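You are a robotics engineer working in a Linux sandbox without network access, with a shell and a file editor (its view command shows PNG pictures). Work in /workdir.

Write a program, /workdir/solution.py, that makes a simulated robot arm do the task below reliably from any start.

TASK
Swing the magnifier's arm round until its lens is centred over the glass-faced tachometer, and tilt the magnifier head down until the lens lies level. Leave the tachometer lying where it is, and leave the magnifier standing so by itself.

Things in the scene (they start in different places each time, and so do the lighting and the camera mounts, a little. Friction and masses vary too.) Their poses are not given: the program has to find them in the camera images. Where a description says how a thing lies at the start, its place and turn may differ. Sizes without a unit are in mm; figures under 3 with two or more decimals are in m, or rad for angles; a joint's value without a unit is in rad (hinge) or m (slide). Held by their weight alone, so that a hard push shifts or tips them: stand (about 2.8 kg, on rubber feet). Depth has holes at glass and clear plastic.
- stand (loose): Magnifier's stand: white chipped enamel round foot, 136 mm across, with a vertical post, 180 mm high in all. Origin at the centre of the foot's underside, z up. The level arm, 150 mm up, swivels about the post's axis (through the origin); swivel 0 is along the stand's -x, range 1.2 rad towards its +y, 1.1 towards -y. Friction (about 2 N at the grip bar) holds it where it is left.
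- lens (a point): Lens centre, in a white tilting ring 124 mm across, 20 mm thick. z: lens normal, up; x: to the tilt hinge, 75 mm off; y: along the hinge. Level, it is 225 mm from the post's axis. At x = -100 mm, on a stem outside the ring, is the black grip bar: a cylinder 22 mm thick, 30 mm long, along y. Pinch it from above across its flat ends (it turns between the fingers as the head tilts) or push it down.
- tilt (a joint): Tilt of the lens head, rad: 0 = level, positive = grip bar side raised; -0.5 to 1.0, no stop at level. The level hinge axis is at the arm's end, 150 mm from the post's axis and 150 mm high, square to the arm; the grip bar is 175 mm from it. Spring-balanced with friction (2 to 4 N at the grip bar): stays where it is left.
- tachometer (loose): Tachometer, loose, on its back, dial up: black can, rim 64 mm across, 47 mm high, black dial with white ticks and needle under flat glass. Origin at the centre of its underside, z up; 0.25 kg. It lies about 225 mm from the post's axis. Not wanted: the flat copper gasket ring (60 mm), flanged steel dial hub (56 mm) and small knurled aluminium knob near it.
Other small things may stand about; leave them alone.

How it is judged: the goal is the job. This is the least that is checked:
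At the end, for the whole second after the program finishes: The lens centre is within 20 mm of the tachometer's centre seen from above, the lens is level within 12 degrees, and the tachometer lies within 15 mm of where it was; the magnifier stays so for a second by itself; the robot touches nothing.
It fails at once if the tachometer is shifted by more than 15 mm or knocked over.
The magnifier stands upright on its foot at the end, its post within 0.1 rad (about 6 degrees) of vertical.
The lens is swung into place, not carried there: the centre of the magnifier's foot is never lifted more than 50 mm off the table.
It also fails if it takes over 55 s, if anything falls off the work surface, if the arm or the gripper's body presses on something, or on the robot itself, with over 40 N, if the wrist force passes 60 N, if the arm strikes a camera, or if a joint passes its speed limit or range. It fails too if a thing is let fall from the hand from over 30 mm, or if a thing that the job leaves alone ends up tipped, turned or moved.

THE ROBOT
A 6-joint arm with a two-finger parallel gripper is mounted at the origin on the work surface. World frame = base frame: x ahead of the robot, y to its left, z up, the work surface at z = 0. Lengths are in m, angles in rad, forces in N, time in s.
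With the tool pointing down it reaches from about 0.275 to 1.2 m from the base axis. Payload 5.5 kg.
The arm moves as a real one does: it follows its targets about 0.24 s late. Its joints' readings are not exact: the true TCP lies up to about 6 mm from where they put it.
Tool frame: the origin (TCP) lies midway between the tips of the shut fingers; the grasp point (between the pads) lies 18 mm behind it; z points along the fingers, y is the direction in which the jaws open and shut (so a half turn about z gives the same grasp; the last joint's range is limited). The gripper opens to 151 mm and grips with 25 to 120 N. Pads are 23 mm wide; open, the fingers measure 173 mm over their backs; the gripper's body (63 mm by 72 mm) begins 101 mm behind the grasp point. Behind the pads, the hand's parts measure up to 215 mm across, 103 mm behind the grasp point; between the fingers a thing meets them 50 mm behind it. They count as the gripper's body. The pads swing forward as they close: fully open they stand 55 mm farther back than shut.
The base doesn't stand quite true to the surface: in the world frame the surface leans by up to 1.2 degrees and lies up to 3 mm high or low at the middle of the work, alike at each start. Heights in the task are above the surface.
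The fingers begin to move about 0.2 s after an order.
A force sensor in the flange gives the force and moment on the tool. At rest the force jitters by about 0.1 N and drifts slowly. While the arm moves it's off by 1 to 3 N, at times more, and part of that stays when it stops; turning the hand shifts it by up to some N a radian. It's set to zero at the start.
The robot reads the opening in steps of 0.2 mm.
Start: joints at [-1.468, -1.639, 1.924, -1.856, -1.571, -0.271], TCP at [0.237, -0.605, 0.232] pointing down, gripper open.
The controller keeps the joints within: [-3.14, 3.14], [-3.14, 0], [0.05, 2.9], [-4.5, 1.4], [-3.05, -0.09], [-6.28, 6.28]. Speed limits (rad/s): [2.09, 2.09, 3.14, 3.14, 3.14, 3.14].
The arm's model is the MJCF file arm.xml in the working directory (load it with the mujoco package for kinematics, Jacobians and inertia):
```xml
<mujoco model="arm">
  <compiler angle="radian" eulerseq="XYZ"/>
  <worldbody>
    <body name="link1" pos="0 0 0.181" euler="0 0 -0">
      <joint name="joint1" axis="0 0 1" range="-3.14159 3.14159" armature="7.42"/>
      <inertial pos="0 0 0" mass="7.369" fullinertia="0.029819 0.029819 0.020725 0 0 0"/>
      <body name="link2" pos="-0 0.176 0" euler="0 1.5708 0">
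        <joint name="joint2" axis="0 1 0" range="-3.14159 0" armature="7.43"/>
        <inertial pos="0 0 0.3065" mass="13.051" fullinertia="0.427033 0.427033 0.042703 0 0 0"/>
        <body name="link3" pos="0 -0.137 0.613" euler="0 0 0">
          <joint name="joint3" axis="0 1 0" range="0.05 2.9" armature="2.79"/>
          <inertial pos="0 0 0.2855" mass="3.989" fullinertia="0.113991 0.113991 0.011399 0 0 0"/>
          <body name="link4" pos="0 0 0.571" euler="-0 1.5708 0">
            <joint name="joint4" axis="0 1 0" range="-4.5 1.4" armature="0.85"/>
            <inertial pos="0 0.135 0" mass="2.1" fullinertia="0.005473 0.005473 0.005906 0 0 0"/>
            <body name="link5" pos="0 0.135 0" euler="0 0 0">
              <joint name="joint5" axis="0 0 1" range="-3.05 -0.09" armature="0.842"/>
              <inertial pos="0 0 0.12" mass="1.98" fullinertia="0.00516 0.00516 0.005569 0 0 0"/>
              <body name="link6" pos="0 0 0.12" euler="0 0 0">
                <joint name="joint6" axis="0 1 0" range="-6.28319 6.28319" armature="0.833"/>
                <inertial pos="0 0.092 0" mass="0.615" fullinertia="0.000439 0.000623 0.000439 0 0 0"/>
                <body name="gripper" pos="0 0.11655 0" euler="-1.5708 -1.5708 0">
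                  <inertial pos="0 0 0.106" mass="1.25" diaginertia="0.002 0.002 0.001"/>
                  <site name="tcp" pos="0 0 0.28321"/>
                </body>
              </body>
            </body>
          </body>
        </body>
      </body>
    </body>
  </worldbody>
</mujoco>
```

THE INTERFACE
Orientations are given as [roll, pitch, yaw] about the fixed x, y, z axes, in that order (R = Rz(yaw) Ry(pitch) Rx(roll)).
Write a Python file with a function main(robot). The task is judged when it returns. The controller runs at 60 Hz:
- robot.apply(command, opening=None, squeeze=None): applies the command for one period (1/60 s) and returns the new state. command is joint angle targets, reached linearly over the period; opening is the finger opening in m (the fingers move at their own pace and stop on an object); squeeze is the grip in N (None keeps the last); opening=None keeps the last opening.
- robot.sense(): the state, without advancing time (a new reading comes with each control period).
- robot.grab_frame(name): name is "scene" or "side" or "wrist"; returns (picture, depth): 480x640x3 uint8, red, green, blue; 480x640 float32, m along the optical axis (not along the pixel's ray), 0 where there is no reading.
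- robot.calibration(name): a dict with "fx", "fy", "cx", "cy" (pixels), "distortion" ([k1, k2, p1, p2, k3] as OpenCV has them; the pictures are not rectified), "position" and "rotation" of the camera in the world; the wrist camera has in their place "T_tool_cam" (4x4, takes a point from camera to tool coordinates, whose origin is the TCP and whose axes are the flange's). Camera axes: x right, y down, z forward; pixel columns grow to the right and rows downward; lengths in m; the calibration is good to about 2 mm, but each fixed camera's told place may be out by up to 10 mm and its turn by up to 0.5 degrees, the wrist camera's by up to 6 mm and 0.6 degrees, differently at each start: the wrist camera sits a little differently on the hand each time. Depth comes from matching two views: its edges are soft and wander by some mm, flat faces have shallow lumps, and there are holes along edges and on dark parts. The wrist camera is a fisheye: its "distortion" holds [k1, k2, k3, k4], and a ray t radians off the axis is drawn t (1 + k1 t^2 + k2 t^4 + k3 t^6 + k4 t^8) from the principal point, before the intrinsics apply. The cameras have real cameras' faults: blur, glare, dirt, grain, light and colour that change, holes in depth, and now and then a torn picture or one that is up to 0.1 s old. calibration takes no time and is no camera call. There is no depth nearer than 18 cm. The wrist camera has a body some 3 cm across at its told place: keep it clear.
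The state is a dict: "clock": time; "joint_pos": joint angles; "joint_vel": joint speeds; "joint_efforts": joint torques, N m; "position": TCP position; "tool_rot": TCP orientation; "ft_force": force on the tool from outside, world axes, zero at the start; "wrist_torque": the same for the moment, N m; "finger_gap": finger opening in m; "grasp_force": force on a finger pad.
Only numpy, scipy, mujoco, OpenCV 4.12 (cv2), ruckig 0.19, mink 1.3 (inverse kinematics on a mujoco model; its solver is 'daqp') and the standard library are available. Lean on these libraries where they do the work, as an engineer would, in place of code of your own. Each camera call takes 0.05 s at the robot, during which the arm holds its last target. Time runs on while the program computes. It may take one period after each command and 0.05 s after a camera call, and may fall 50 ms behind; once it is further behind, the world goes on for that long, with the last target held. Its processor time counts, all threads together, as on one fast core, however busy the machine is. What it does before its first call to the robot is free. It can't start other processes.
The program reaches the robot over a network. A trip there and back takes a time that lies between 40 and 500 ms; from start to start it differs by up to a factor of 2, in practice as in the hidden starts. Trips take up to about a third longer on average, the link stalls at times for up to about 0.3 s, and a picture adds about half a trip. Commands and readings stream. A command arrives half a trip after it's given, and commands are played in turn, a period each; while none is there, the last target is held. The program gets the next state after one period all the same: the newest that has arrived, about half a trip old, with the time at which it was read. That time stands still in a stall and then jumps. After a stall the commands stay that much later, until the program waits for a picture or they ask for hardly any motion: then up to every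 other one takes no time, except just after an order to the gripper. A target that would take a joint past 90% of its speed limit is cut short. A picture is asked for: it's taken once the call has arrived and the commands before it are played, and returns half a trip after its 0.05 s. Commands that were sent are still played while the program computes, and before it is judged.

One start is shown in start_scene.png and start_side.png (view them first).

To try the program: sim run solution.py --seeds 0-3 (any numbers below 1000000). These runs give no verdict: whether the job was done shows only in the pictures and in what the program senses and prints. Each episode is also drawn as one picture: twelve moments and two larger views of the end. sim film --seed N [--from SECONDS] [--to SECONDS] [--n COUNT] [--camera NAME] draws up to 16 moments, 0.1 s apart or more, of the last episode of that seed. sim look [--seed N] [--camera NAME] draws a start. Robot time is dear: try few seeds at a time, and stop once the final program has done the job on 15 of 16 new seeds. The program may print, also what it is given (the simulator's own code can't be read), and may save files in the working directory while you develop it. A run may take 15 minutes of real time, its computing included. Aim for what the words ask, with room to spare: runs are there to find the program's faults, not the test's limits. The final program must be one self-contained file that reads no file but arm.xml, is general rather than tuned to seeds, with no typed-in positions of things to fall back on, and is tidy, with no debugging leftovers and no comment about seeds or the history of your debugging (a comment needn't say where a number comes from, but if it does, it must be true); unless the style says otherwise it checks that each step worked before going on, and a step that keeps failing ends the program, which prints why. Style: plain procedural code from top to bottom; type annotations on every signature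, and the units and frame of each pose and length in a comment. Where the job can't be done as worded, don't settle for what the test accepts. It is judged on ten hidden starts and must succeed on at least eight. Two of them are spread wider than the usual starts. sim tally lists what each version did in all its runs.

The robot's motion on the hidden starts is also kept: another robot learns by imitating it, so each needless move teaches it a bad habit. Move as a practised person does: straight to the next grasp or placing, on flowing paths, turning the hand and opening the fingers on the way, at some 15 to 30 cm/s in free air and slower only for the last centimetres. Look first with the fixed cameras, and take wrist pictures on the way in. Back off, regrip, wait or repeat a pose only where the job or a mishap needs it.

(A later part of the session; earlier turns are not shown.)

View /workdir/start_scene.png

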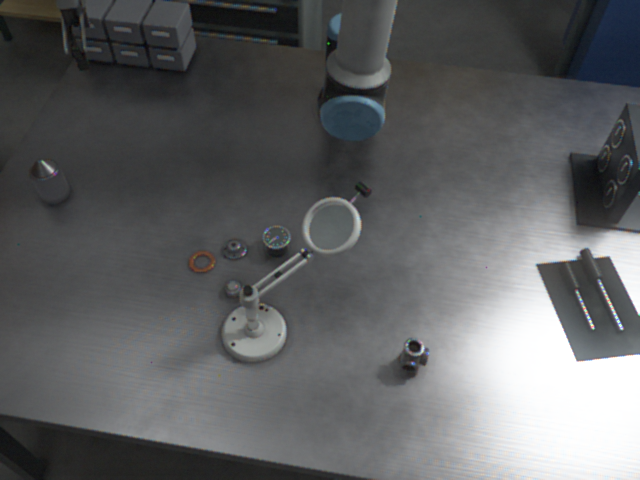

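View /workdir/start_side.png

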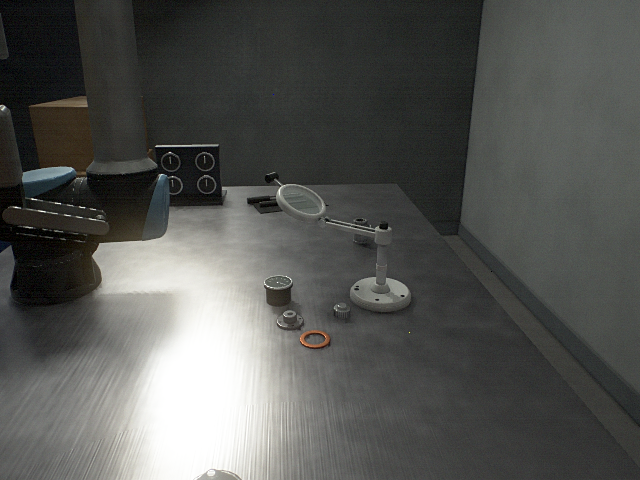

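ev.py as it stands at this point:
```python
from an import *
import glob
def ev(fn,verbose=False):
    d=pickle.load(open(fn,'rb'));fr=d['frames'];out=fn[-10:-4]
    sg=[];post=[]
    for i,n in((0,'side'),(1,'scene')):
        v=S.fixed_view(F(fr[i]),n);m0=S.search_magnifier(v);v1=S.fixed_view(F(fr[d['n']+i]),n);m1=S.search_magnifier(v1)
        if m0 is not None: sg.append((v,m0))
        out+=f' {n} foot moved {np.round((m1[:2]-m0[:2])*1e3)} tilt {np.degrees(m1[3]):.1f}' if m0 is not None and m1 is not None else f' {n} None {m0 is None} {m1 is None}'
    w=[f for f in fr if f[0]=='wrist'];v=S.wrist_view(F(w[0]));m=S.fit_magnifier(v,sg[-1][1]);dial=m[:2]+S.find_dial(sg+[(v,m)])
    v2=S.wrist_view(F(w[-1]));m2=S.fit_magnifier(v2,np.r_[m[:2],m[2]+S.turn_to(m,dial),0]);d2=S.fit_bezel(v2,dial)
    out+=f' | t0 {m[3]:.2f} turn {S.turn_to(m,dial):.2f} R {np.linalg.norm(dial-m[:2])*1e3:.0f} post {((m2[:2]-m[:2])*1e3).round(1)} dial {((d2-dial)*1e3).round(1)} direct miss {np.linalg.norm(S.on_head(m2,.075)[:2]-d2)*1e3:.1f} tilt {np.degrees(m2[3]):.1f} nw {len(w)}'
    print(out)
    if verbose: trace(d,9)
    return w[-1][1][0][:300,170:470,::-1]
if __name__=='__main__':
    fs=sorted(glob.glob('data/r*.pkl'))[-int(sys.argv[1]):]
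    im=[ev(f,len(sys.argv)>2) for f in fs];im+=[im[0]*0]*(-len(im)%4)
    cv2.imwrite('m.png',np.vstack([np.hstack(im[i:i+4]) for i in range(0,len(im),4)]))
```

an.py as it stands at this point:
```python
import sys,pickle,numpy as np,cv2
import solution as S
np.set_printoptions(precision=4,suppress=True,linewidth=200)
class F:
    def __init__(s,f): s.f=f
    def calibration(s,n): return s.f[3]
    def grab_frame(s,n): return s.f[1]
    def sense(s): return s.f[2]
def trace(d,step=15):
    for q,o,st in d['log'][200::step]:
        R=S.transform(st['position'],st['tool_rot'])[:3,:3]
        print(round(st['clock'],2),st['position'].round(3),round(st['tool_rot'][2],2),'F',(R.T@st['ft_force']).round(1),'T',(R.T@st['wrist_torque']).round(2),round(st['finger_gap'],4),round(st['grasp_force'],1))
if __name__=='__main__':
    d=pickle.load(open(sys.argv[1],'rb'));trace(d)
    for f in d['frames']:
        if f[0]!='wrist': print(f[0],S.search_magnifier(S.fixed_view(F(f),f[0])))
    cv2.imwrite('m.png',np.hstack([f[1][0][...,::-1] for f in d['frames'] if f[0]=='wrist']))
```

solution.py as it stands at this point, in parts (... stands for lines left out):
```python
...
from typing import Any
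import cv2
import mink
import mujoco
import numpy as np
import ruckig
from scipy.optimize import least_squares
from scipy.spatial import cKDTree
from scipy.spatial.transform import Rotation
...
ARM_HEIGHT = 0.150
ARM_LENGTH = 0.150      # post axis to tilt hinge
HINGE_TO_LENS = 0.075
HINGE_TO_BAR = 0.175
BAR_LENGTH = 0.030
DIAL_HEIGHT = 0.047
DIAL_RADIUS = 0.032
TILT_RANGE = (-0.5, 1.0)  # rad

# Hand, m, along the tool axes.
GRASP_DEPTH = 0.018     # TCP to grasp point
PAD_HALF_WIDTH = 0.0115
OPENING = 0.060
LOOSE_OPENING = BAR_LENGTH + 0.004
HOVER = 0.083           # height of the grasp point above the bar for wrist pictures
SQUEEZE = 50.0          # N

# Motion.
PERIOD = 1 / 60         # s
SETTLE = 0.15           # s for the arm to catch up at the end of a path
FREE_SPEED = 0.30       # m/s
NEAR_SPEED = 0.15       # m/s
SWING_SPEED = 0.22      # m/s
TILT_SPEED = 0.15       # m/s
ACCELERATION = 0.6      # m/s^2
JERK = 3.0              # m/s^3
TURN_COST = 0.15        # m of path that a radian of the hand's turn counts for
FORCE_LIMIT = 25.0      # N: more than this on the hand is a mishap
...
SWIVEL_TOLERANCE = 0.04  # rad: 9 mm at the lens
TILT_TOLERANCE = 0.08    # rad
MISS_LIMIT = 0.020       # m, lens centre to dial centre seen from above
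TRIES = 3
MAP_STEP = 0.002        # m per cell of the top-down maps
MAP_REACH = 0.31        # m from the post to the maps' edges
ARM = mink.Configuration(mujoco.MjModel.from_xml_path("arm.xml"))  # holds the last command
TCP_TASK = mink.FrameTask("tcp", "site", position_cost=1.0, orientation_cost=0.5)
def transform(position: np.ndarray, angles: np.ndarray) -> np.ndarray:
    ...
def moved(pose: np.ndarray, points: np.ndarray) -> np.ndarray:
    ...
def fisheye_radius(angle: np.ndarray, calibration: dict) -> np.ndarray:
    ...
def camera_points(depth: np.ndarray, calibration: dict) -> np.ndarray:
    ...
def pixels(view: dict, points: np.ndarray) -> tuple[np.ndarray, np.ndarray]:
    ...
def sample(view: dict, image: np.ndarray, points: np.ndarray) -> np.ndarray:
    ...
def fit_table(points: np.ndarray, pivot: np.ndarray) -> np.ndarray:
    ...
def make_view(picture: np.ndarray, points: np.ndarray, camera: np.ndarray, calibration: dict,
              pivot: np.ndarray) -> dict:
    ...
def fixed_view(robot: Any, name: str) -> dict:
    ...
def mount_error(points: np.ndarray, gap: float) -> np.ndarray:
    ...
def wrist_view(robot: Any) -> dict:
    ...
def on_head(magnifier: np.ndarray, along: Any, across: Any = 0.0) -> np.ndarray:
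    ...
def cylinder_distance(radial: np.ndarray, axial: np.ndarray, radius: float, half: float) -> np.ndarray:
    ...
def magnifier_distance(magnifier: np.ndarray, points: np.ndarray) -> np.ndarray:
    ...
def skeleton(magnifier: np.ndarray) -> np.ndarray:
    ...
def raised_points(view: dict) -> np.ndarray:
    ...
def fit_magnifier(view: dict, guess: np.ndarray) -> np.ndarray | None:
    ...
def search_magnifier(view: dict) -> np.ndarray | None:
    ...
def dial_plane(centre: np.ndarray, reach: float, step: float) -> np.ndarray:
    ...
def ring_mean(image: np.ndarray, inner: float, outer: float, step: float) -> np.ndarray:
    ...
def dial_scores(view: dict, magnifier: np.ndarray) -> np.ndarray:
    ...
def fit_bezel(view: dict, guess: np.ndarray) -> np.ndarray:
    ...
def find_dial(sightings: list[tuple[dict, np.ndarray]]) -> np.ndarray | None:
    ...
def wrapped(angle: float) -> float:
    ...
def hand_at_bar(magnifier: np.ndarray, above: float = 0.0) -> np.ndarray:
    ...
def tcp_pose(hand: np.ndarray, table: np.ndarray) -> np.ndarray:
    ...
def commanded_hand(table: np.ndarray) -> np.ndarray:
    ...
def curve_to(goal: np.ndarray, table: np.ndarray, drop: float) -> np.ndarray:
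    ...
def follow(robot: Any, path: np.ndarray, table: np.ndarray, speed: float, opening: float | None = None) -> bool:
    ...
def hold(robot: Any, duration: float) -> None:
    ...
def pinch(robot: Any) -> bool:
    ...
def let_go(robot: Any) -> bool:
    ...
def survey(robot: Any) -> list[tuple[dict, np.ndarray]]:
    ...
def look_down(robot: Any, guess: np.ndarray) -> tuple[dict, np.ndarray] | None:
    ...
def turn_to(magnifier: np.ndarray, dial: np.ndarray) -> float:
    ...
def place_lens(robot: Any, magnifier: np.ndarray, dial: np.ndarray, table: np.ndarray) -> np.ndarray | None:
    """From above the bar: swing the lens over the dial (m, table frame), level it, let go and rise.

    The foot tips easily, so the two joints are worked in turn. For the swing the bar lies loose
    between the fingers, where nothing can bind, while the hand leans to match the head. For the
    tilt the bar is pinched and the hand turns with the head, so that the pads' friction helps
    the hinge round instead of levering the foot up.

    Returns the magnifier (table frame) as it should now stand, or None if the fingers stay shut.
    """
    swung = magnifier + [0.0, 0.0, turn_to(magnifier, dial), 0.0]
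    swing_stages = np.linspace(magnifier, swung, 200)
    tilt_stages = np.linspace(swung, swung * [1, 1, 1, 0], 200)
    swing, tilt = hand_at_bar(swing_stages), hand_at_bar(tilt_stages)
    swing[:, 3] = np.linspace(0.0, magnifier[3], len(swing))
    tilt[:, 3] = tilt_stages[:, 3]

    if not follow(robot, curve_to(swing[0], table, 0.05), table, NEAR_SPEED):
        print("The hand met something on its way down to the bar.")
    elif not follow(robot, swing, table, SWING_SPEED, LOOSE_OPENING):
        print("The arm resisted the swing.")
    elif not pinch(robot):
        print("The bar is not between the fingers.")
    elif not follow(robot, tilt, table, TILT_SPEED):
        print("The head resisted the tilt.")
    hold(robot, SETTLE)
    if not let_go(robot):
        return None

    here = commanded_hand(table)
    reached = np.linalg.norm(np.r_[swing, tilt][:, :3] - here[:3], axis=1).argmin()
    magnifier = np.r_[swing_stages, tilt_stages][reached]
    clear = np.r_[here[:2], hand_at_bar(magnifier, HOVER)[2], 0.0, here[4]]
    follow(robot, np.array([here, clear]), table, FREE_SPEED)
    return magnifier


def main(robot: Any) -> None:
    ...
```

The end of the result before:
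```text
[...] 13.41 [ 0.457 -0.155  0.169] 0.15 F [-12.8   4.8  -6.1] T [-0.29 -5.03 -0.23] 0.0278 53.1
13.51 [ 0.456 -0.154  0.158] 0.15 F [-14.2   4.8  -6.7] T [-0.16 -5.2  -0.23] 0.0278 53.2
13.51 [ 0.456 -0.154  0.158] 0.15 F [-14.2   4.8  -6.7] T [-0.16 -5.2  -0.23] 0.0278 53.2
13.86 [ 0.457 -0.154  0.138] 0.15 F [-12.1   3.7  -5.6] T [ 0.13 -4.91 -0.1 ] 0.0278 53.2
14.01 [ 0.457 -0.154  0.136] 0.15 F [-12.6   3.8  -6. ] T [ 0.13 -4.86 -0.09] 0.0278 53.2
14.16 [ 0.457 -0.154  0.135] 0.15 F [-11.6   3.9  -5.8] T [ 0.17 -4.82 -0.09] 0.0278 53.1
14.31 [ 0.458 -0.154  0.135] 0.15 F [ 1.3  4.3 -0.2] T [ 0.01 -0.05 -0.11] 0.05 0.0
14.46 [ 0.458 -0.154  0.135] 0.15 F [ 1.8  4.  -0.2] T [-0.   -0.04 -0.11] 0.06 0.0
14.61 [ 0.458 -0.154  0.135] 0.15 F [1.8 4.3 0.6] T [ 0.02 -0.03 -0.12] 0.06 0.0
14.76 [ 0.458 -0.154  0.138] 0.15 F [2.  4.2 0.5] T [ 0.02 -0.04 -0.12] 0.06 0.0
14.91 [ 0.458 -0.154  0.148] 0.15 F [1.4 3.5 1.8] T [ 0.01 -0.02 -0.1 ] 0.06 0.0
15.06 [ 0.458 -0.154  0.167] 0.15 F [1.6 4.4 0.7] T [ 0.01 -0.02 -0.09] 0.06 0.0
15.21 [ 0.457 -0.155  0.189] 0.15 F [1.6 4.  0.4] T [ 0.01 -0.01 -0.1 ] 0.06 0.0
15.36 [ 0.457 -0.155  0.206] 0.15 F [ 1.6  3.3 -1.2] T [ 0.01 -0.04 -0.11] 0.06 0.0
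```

```bash
cd /workdir; python - <<'E'
s=open('solution.py').read()
s=s.replace("np.linspace(0.0, magnifier[3], len(swing))","np.linspace(0.0, PITCH_PER_TILT * magnifier[3], len(swing))").replace("tilt[:, 3] = tilt_stages[:, 3]","tilt[:, 3] = PITCH_PER_TILT * tilt_stages[:, 3]")
s=s.replace("SQUEEZE = 50.0          # N\n","SQUEEZE = 50.0          # N\nPITCH_PER_TILT = 1.2    # rad/rad: the hand outruns the head, so the pads always drag it onward\n")
s=s.replace("the hand turns with the head, so","the hand turns a little ahead of the head, so")
open('solution.py','w').write(s)
E
cat >> an.py <<'E'
def trace(d,step=9):
    L=d['log'];i0=next(i for i,l in enumerate(L) if l[1]==0);i1=next(i for i,l in enumerate(L) if i>i0 and l[1] and l[1]>.05)
    for q,o,st in L[i0:i1+30:step]:
        R=S.transform(st['position'],st['tool_rot'])[:3,:3];Fo=R.T@st['ft_force'];M=R.T@st['wrist_torque']
        print('  ',round(st['clock'],2),round(st['tool_rot'][1],2),'F',Fo.round(1),'T',M.round(2),round(st['finger_gap'],4))
E
cat solution.py tail.py > dev.py; sim run dev.py --seeds 13-14; python ev.py 2 v
```

```text
seed 13: ran (17.37 s, 0.32 s of it while the program computed)
  peaks (forces smoothed over 0.04 s; joint_speed as a share of its limit): {'wrist_N': 19.89, 'joint_speed': 0.31}
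  printed:
    The head resisted the tilt.
    Done: the lens is 7 mm off the dial and -0.4 degrees off level.
    end 15.7833
    data/r1799219039845344300.pkl
seed 14: ran (12.89 s, 0.28 s of it while the program computed)
  peaks (forces smoothed over 0.04 s; joint_speed as a share of its limit): {'wrist_N': 14.46, 'joint_speed': 0.34}
  printed:
    Done: the lens is 8 mm off the dial and -0.3 degrees off level.
    end 11.35
    data/r1799219034048177901.pkl
seed 13 drawn, picture: /workdir/pics/film_26_13.png
seed 14 drawn, picture: /workdir/pics/film_26_14.png
2 run
177901 side foot moved [ 11. -14.] tilt 0.1 scene foot moved [  8. -14.] tilt -1.0 | t0 0.64 turn 1.47 R 224 post [  8.4 -16.2] dial [ 1. -4.] direct miss 4.5 tilt -0.3 nw 2
   7.74 0.73 F [ 0.9 -2.1  1.9] T [0.67 2.19 0.04] 0.034
   7.89 0.74 F [ 0.8 -2.2  1.3] T [0.71 2.43 0.04] 0.034
   8.04 0.75 F [ 1.7  1.  -1.2] T [0.06 2.51 0.28] 0.0284
   8.19 0.75 F [ 1.7 -0.5 -1.1] T [0.51 2.66 0.23] 0.0282
   8.34 0.75 F [ 1.  -1.4 -2.2] T [0.46 2.44 0.21] 0.0282
   8.49 0.73 F [-3.  -0.4 -3.8] T [0.37 0.84 0.1 ] 0.0282
   8.64 0.67 F [-4.6  0.  -2.4] T [0.23 0.02 0.16] 0.0282
   8.79 0.58 F [-6.9  0.2 -2.4] T [-0.08 -1.09  0.25] 0.0282
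   8.94 0.48 F [-10.   -0.9  -1.3] T [ 0.05 -2.6   0.33] 0.0282
   9.09 0.37 F [-11.9  -2.1  -0.8] T [ 0.21 -4.18  0.43] 0.0282
   9.24 0.27 F [-12.9  -0.3  -0.7] T [-0.29 -4.67  0.47] 0.0282
   9.39 0.16 F [-12.3   0.5   0.8] T [-0.51 -4.7   0.48] 0.0282
   9.54 0.07 F [-10.8  -0.2   0.8] T [-0.29 -4.55  0.52] 0.0282
   9.69 0.02 F [-9.5 -0.1  0.7] T [-0.05 -4.24  0.48] 0.0282
   9.84 -0.0 F [-8.4 -0.   1.1] T [ 0.04 -4.17  0.45] 0.0282
   9.99 -0.01 F [ 1.5 -0.4  0.7] T [0.03 0.12 0.03] 0.032
   10.14 -0.01 F [ 1.2 -0.2 -0.4] T [ 0.01 -0.05  0.02] 0.0558
344300 side foot moved [  0. -10.] tilt -1.0 scene foot moved [-0. -9.] tilt -1.3 | t0 0.79 turn 1.01 R 221 post [ -0.9 -12. ] dial [ 0. -3.] direct miss 7.3 tilt -0.4 nw 3
   7.42 0.85 F [ 5.5  1.5 -3.2] T [ 0.75  2.79 -0.06] 0.034
   7.58 0.9 F [ 5.8  1.9 -2.7] T [ 0.73  2.85 -0.07] 0.034
   7.72 0.92 F [ 6.2  1.2 -4. ] T [ 0.75  3.02 -0.07] 0.034
   7.88 0.93 F [ 5.2  2.9 -6.2] T [0.39 2.98 0.17] 0.0276
   8.03 0.93 F [ 5.4  2.8 -5.8] T [0.48 3.1  0.18] 0.0276
   8.18 0.93 F [ 5.6  3.4 -6. ] T [0.42 3.14 0.21] 0.0276
   8.32 0.92 F [ 1.5  3.4 -8.2] T [0.22 1.14 0.15] 0.0276
   8.47 0.88 F [-2.4  3.6 -7.2] T [ 0.22 -0.48  0.19] 0.0276
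   8.62 0.79 F [-7.8  3.3 -6. ] T [ 0.54 -2.6   0.24] 0.0276
   8.78 0.7 F [-13.4   1.9  -4.1] T [ 0.46 -5.12  0.35] 0.0276
   8.93 0.59 F [-13.7   3.8  -1.2] T [-0.38 -5.54  0.37] 0.0276
   9.07 0.48 F [-11.4   4.1  -2.2] T [-0.31 -4.94  0.39] 0.0276
   9.22 0.4 F [-11.2   4.4   0.1] T [-0.25 -4.93  0.41] 0.0276
   9.38 0.36 F [ 3.7  3.8 -1.8] T [ 0.01  1.11 -0.11] 0.0381
   9.53 0.35 F [ 3.2  4.3 -2.6] T [ 0.02  1.02 -0.12] 0.0597
```

```bash
cd /workdir; cat > tail2.py <<'E'

_pinch=pinch
def pinch(robot):
    hold(robot,.4);robot.grab_frame('side');robot.grab_frame('scene');robot.grab_frame('wrist')
    return _pinch(robot)
E
cat solution.py tail2.py tail.py > dev.py; sim run dev.py --seeds 14-14; cat > an3.py <<'E'
from an import *
import glob
d=pickle.load(open(sorted(glob.glob('data/r*.pkl'))[-1],'rb'));im={'side':[],'scene':[]}
for f in d['frames']:
    if f[0]=='wrist': continue
    v=S.fixed_view(F(f),f[0]);m=S.search_magnifier(v);print(f[0],f[2]['clock'],m)
    if not im[f[0]]: c=[int(x[0,0]) for x in S.pixels(v,np.array([[[m[0],m[1],.05]]]))];im[f[0]+'c']=c
    c=im[f[0]+'c'];im[f[0]].append(cv2.resize(f[1][0][c[1]-60:c[1]+60,c[0]-60:c[0]+60,::-1],None,fx=4,fy=4,interpolation=cv2.INTER_CUBIC))
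cv2.imwrite('m.png',np.vstack([np.hstack(im[n]) for n in('side','scene')]))
E
python an3.py
```

View /workdir/m.png

```text
seed 14: ran (13.61 s, 0.29 s of it while the program computed)
  peaks (forces smoothed over 0.04 s; joint_speed as a share of its limit): {'wrist_N': 14.18, 'joint_speed': 0.34}
  printed:
    Done: the lens is 8 mm off the dial and -0.3 degrees off level.
    end 12.0667
    data/r1799219089832035954.pkl
seed 14 drawn, picture: /workdir/pics/film_27_14.png
1 run
side 0.1 [ 0.6926 -0.1275  2.4254  0.6485]
scene 0.2083 [ 0.6958 -0.1222  2.4416  0.625 ]
side 8.25 [ 0.7018 -0.1418  3.8894  0.6551]
scene 8.3667 [ 0.7027 -0.1374  3.8233  0.6872]
side 12.1667 [ 0.7043 -0.1416  3.8453 -0.0022]
scene 12.2917 [ 0.7047 -0.1345  3.8383 -0.0209]
```

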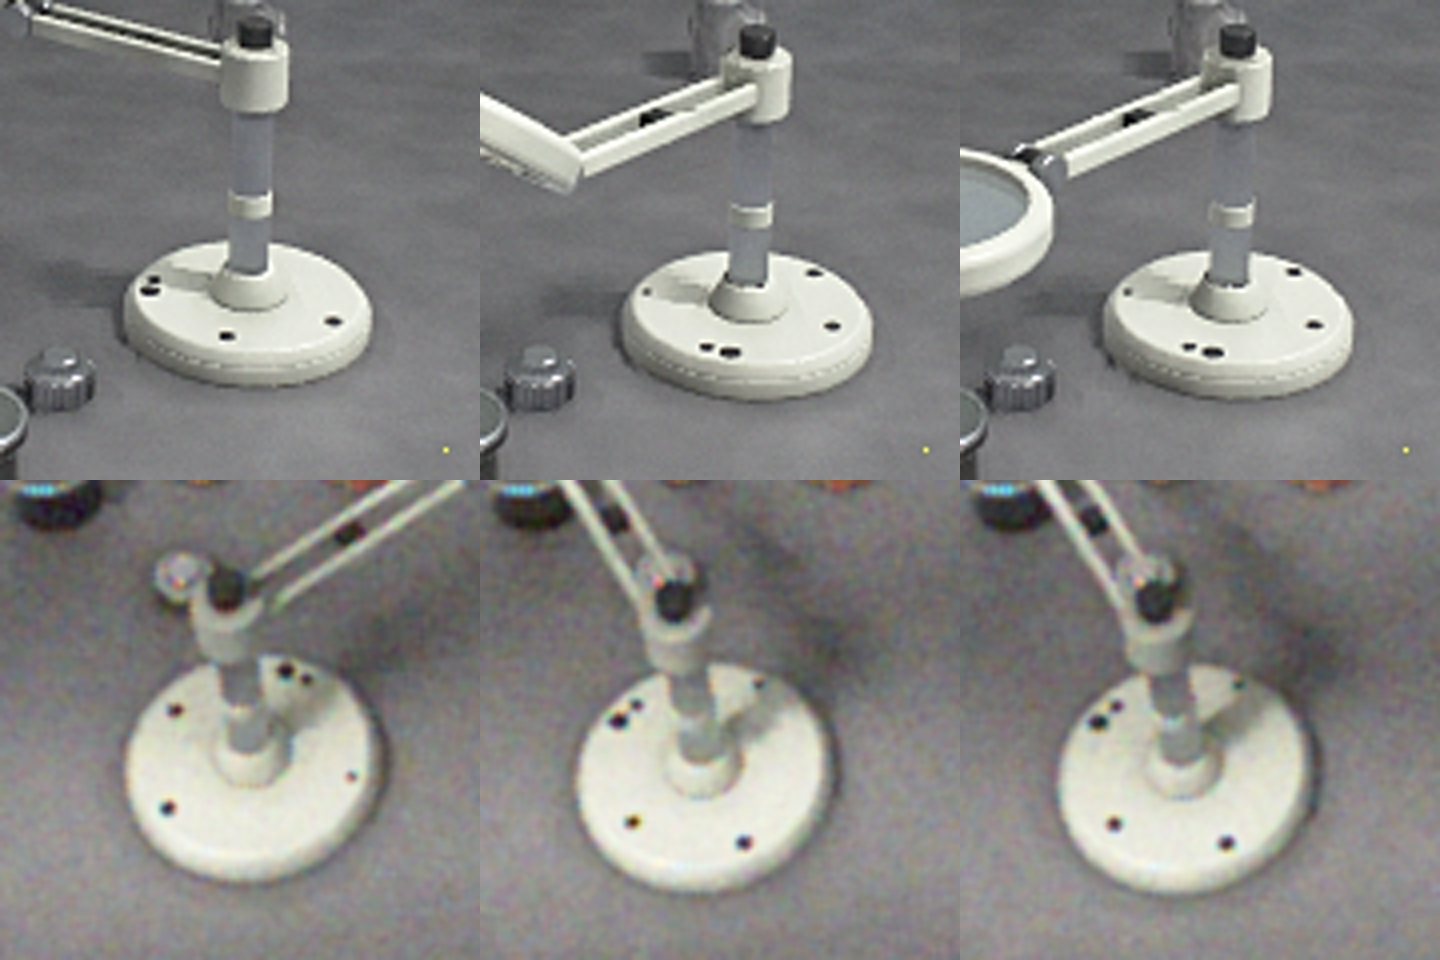

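```bash
cd /workdir; cat > foot.py <<'E'
from an import *
import glob
def foot(f):
    v=S.fixed_view(F(f),f[0]);m=S.search_magnifier(v)
    if m is None: return np.zeros((141,141),np.uint8),np.zeros(4)
    g=S.dial_plane(m,.07,.001);g[...,2]=.02;a=np.nan_to_num(S.sample(v,v['grey'],g))
    return np.clip(a/np.median(a[40:100,40:100])*190,0,255).astype(np.uint8),m
if __name__=='__main__':
  cols=[]
  for fn in sorted(glob.glob('data/r*.pkl'))[-int(sys.argv[1]):]:
    d=pickle.load(open(fn,'rb'));fr=[f for f in d['frames'] if f[0]=='scene'];(a,m0),(b,m1)=foot(fr[0]),foot(fr[-1])
    print(fn[-10:-4],m0,(m1-m0))
    cols.append(np.vstack([a,b]))
  cols+=[cols[0]*0]*(-len(cols)%8)
  cv2.imwrite('w.png',cv2.resize(np.vstack([np.hstack(cols[i:i+8]) for i in range(0,len(cols),8)]),None,fx=1.6,fy=1.6))
E
python foot.py 11
```

View /workdir/w.png

```text
309353 [ 0.6958 -0.1222  2.4416  0.625 ] [-0.0112  0.0212  1.5103 -0.5877]
789674 [ 0.7713 -0.0864  2.3614  0.795 ] [ 0.0138  0.0571  1.1824 -0.8176]
605768 [0.7279 0.0608 1.9617 0.6176] [ 0.0069  0.0528  1.6776 -0.6196]
027226 [ 0.7656 -0.0512  2.2025  0.7907] [ 0.0102  0.0757  1.6902 -0.7845]
155187 [ 0.6958 -0.1222  2.4416  0.625 ] [ 0.0089 -0.0128  1.4011 -0.6322]
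759246 [0.7279 0.0608 1.9617 0.6176] [ 0.0029 -0.0106  1.4347 -0.6446]
059938 [ 0.7656 -0.0512  2.2025  0.7907] [ 0.011  -0.0159  1.418  -0.8193]
606965 [ 0.7713 -0.0864  2.3614  0.795 ] [ 0.0006 -0.0103  0.9249 -0.8233]
177901 [ 0.6958 -0.1222  2.4416  0.625 ] [ 0.0083 -0.0138  1.3997 -0.6426]
344300 [ 0.7713 -0.0864  2.3614  0.795 ] [-0.0003 -0.0085  0.9581 -0.8174]
035954 [ 0.6958 -0.1222  2.4416  0.625 ] [ 0.0089 -0.0123  1.3967 -0.6459]
```

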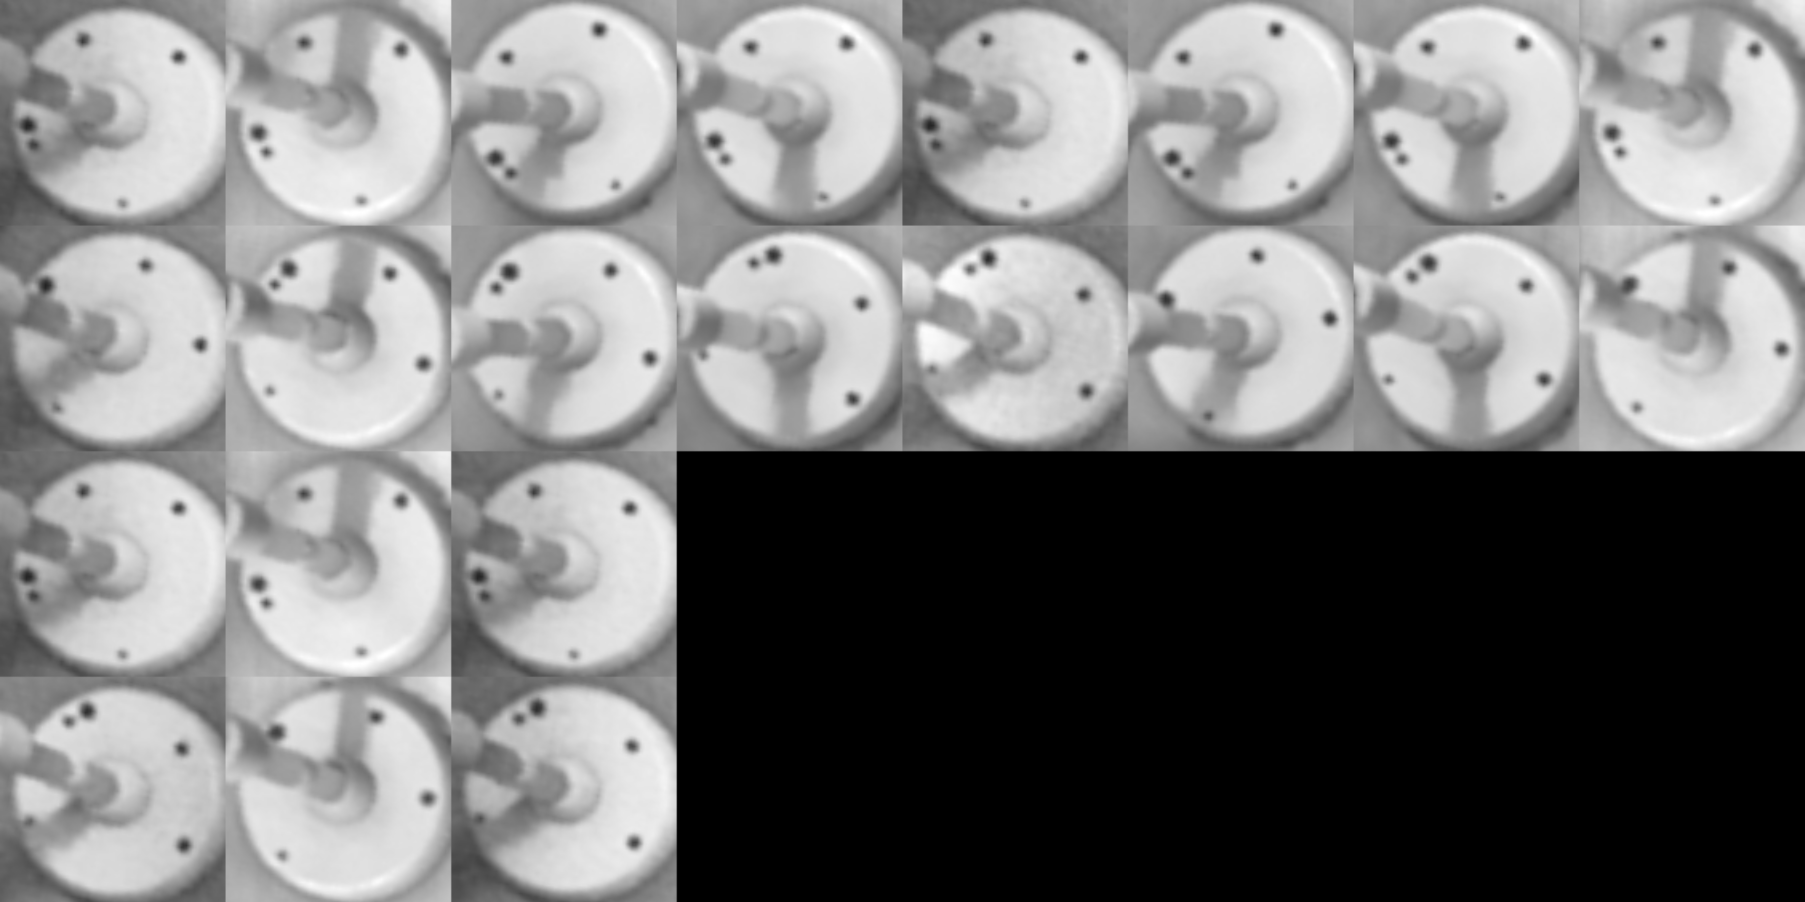

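```bash
cd /workdir; cat > tail2.py <<'E'

def place_lens(robot,m,dial,table):
    follow(robot,curve_to(hand_at_bar(m),table,.05),table,NEAR_SPEED)
    def sw(m,turn,v):
        n=m+[0,0,turn,0];follow(robot,hand_at_bar(np.linspace(m,n,100)),table,v,LOOSE_OPENING);hold(robot,.3);robot.grab_frame('scene');return n
    m=sw(m,.3,.025);m=sw(m,.3,.07);m=sw(m,-.5,.07)
    h=hand_at_bar(m);h2=h.copy();h2[3]=1.2*m[3];follow(robot,np.array([h,h2]),table,.15);pinch(robot)
    st=np.linspace(m,m*[1,1,1,0],100);t=hand_at_bar(st);t[:,3]=1.2*st[:,3];follow(robot,t,table,.15);hold(robot,.2);m=st[-1]
    for _ in range(30): robot.apply(ARM.q,LOOSE_OPENING)
    robot.grab_frame('scene')
    m=sw(m,.3,.025);m=sw(m,.4,.07);m=sw(m,.5,.15);m=sw(m,-.5,.1)
    let_go(robot);return None
E
cat solution.py tail2.py tail.py > dev.py; sim run dev.py --seeds 13-15; cat > an4.py <<'E'
from foot import *
from scipy.optimize import minimize
def marks(a):
    bh=cv2.morphologyEx(cv2.GaussianBlur(a,(0,0),1),cv2.MORPH_BLACKHAT,cv2.getStructuringElement(2,(13,13))).astype(np.float32)
    y,x=np.mgrid[-70:71,-70:71];r=np.hypot(x,y);return np.maximum(bh-12,0)*((r>40)&(r<62))
def spin(a,b):
    A,B=marks(a),np.pad(marks(b),7);best=[]
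    for t in np.arange(-120,120,1.):
        R=cv2.warpAffine(A,cv2.getRotationMatrix2D((70,70),-t,1),(141,141));best.append((cv2.matchTemplate(B,R,cv2.TM_CCORR).max(),t))
    return np.radians(max(best)[1])
if __name__=='__main__':
  for fn in sorted(glob.glob('data/r*.pkl'))[-int(sys.argv[1]):]:
    d=pickle.load(open(fn,'rb'));fr=[f for f in d['frames'] if f[0]=='scene'];print(fn);prev=None
    for f in fr:
        a,m=foot(f);t=f[2]['clock']
        if prev:
            L=[l[2] for l in d['log'] if prev[2]<l[2]['clock']<t];L=L[len(L)//2:len(L)*3//4]
            print(f'  t {t:.1f} d {(m-prev[1]).round(3)} foot spin {spin(prev[0],a):.2f}',np.round([np.median([s['grasp_force'] for s in L]),np.median([(S.transform(s['position'],s['tool_rot'])[:3,:3].T@s['wrist_torque'])[0] for s in L])],2) if L else '')
        prev=(a,m,t)
E
python an4.py 3
```

```text
seed 13: ran (33.52 s, 0.34 s of it while the program computed)
  peaks (forces smoothed over 0.04 s; joint_speed as a share of its limit): {'wrist_N': 13.32, 'joint_speed': 0.31}
  printed:
    Stopped: the fingers do not open.
    end 31.8667
    data/r1799219216650281793.pkl
seed 14: ran (32.75 s, 0.29 s of it while the program computed)
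  peaks (forces smoothed over 0.04 s; joint_speed as a share of its limit): {'wrist_N': 9.75, 'joint_speed': 0.34}
  printed:
    Stopped: the fingers do not open.
    end 31.1417
    data/r1799219214943108477.pkl
seed 15: ran (33.77 s, 0.26 s of it while the program computed)
  peaks (forces smoothed over 0.04 s; joint_speed as a share of its limit): {'wrist_N': 4.03, 'joint_speed': 0.33}
  printed:
    Stopped: the fingers do not open.
    end 32.2167
    data/r1799219216625458297.pkl
seed 13 drawn, picture: /workdir/pics/film_30_13.png
seed 14 drawn, picture: /workdir/pics/film_30_14.png
seed 15 drawn, picture: /workdir/pics/film_30_15.png
3 run
data/r1799219214943108477.pkl
  t 9.4 d [0.    0.002 0.293 0.025] foot spin 0.28 [1.04 0.78]
  t 11.6 d [ 0.001  0.002  0.318 -0.006] foot spin 0.30 [1.04 0.77]
  t 14.7 d [ 0.002  0.004 -0.483  0.078] foot spin -0.47 [ 0.98 -0.75]
  t 18.5 d [-0.    -0.001 -0.013 -0.723] foot spin 0.00 [52.73 -0.42]
  t 23.4 d [-0.     0.004  0.311  0.021] foot spin 0.28 [0.82 0.61]
  t 26.2 d [-0.002  0.014  0.444 -0.045] foot spin 0.42 [0.73 0.54]
  t 28.2 d [-0.008 -0.001  0.464  0.013] foot spin 0.51 [0.81 0.61]
  t 30.9 d [ 0.002  0.003 -0.473 -0.003] foot spin -0.23 [ 1.02 -0.87]
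  t 31.4 d [-0.002 -0.001 -0.004 -0.006] foot spin 0.00 [ 1.   -0.84]
data/r1799219216625458297.pkl
  t 10.5 d [-0.    -0.002  0.281  0.012] foot spin 0.00 [1.03 0.75]
  t 12.7 d [ 0.001  0.001  0.313 -0.012] foot spin 0.21 [1.07 0.82]
  t 15.8 d [ 0.003  0.006 -0.47   0.094] foot spin -0.45 [ 0.98 -0.71]
  t 19.6 d [ 0.001 -0.    -0.011 -0.694] foot spin 0.00 [52.35  0.37]
  t 24.5 d [ 0.003  0.002  0.306 -0.017] foot spin 0.24 [0.83 0.63]
  t 27.3 d [ 0.     0.009  0.401 -0.004] foot spin 0.42 [0.73 0.56]
  t 29.3 d [-0.002  0.009  0.507 -0.017] foot spin 0.52 [0.73 0.54]
  t 31.9 d [-0.     0.    -0.456  0.037] foot spin 0.00 [ 1.16 -0.88]
  t 32.5 d [-0.001 -0.    -0.018 -0.001] foot spin 0.00 [ 0.97 -0.78]
data/r1799219216650281793.pkl
  t 9.6 d [0.002 0.001 0.292 0.002] foot spin 0.03 [1.13 0.9 ]
  t 11.7 d [-0.    -0.001  0.261  0.014] foot spin 0.00 [1.25 0.98]
  t 14.7 d [-0.001 -0.001 -0.438 -0.019] foot spin -0.26 [ 1.16 -0.91]
  t 19.1 d [ 0.001  0.001 -0.012 -0.79 ] foot spin 0.00 [52.16  0.24]
  t 24.1 d [-0.002 -0.     0.281 -0.007] foot spin 0.00 [0.89 0.69]
  t 26.9 d [ 0.003 -0.003  0.403  0.016] foot spin 0.19 [0.9  0.67]
  t 29.0 d [ 0.001 -0.003  0.465  0.008] foot spin 0.42 [0.94 0.71]
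  t 31.6 d [-0.002 -0.01  -0.492 -0.002] foot spin -0.49 [ 0.74 -0.57]
  t 32.1 d [-0.     0.001 -0.019 -0.006] foot spin 0.00 [ 0.74 -0.56]
```

```bash
cd /workdir; cat > tail2.py <<'E'

def place_lens(robot,m,dial,table):
    follow(robot,curve_to(hand_at_bar(m),table,.05),table,NEAR_SPEED)
    def off(m,d):
        h=hand_at_bar(m);d=np.asarray(d);h[...,0]+=d[...,0]*np.cos(m[...,2]);h[...,1]+=d[...,0]*np.sin(m[...,2]);h[...,2]+=d[...,1];return h
    def series(m,name):
        for dn,d in (('in',(-1,0)),('out',(1,0)),('up',(0,1)),('inup',(-.7,.7))):
            d=np.array(d)*.004
            for turn in(.45,-.45):
                follow(robot,np.array([commanded_hand(table),off(m,-d)-[0,0,0,0,0]]),table,.1,LOOSE_OPENING)
                n=m+[0,0,turn,0];t0=robot.sense()['clock'];L=[]
                class Q:
                    def sense(s): return robot.sense()
                    def apply(s,*a): st=robot.apply(*a);L.append(st);return st
                follow(Q(),off(np.linspace(m,n,100),np.linspace(-d,d,100)),table,.18);hold(Q(),.2);m=n
                L=L[len(L)//2:len(L)*4//5];T=np.median([transform(s['position'],s['tool_rot'])[:3,:3].T@s['wrist_torque'] for s in L],0)
                gf=np.median([s['grasp_force'] for s in L]);print(name,dn,turn,'torque %.2f'%(2*gf*(.15+.175*np.cos(m[3]))),T.round(2))
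        follow(robot,np.array([commanded_hand(table),hand_at_bar(m)]),table,.1);robot.grab_frame('scene')
    series(m,'raised')
    h=hand_at_bar(m);h2=h.copy();h2[3]=1.2*m[3];follow(robot,np.array([h,h2]),table,.15);pinch(robot)
    st=np.linspace(m,m*[1,1,1,0],100);t=hand_at_bar(st);t[:,3]=1.2*st[:,3];follow(robot,t,table,.15);hold(robot,.2);m=st[-1]
    for _ in range(25): robot.apply(ARM.q,LOOSE_OPENING)
    series(m,'level')
    let_go(robot);return None
E
cat solution.py tail2.py tail.py > dev.py; sim run dev.py --seeds 14-15; python an4.py 2
```

```text
seed 14: ran (42.57 s, 0.41 s of it while the program computed)
  peaks (forces smoothed over 0.04 s; joint_speed as a share of its limit): {'wrist_N': 6.07, 'joint_speed': 0.34}
  printed:
    raised in 0.45 torque 0.68 [ 0.84 -0.94 -0.01]
    raised in -0.45 torque 0.65 [-0.89 -0.82  0.04]
    raised out 0.45 torque 0.48 [0.58 0.19 0.03]
    raised out -0.45 torque 0.50 [-0.65  0.43 -0.04]
    raised up 0.45 torque 0.56 [0.65 0.06 0.02]
    raised up -0.45 torque 0.56 [-0.74 -0.16 -0.02]
    raised inup 0.45 torque 0.58 [ 0.66 -0.32 -0.  ]
    raised inup -0.45 torque 0.59 [-0.77 -0.52 -0.  ]
    level in 0.45 torque 0.67 [ 0.74 -0.76 -0.03]
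    level in -0.45 torque 0.67 [-0.8  -0.81  0.02]
    level out 0.45 torque 0.48 [0.54 0.49 0.02]
    level out -0.45 torque 0.57 [-0.65  0.11 -0.03]
    level up 0.45 torque 0.59 [0.62 0.26 0.02]
    level up -0.45 torque 0.61 [-0.73 -0.32 -0.01]
    level inup 0.45 torque 0.60 [ 0.63 -0.05  0.01]
    level inup -0.45 torque 0.63 [-0.77 -0.57  0.01]
    Stopped: the fingers do not open.
    end 40.9583
    data/r1799219351867812397.pkl
seed 15: ran (43.5 s, 0.33 s of it while the program computed)
  peaks (forces smoothed over 0.04 s; joint_speed as a share of its limit): {'wrist_N': 4.33, 'joint_speed': 0.33}
  printed:
    raised in 0.45 torque 0.71 [ 0.93 -0.93 -0.03]
    raised in -0.45 torque 0.65 [-0.85 -0.72  0.06]
    raised out 0.45 torque 0.49 [0.62 0.39 0.02]
    raised out -0.45 torque 0.53 [-0.66  0.44 -0.02]
    raised up 0.45 torque 0.57 [ 0.69  0.14 -0.  ]
    raised up -0.45 torque 0.58 [-0.73 -0.09  0.  ]
    raised inup 0.45 torque 0.59 [ 0.7  -0.26 -0.02]
    raised inup -0.45 torque 0.61 [-0.76 -0.45  0.02]
    level in 0.45 torque 0.79 [ 0.89 -0.88 -0.05]
    level in -0.45 torque 0.69 [-0.8  -0.77  0.04]
    level out 0.45 torque 0.49 [0.56 0.59 0.  ]
    level out -0.45 torque 0.60 [-0.65  0.12 -0.01]
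    level up 0.45 torque 0.60 [0.65 0.36 0.  ]
    level up -0.45 torque 0.63 [-0.72 -0.26  0.01]
    level inup 0.45 torque 0.62 [ 0.66  0.04 -0.01]
    level inup -0.45 torque 0.65 [-0.76 -0.5   0.02]
    Stopped: the fingers do not open.
    end 41.8667
    data/r1799219352602179924.pkl
seed 14 drawn, picture: /workdir/pics/film_32_14.png
seed 15 drawn, picture: /workdir/pics/film_32_15.png
2 run
data/r1799219351867812397.pkl
  t 20.8 d [0.004 0.01  0.036 0.046] foot spin -0.09 [0.88 0.  ]
  t 40.7 d [ 0.004  0.01   0.03  -0.641] foot spin 0.10 [ 0.86 -0.13]
  t 41.2 d [-0.001 -0.001 -0.003 -0.028] foot spin 0.00 [ 0.69 -0.55]
data/r1799219352602179924.pkl
  t 21.6 d [0.007 0.008 0.03  0.063] foot spin -0.09 [0.89 0.47]
  t 41.6 d [ 0.005  0.007  0.027 -0.638] foot spin 0.30 [ 0.89 -0.14]
  t 42.1 d [-0.001 -0.    -0.009 -0.005] foot spin 0.00 [ 0.71 -0.54]
```

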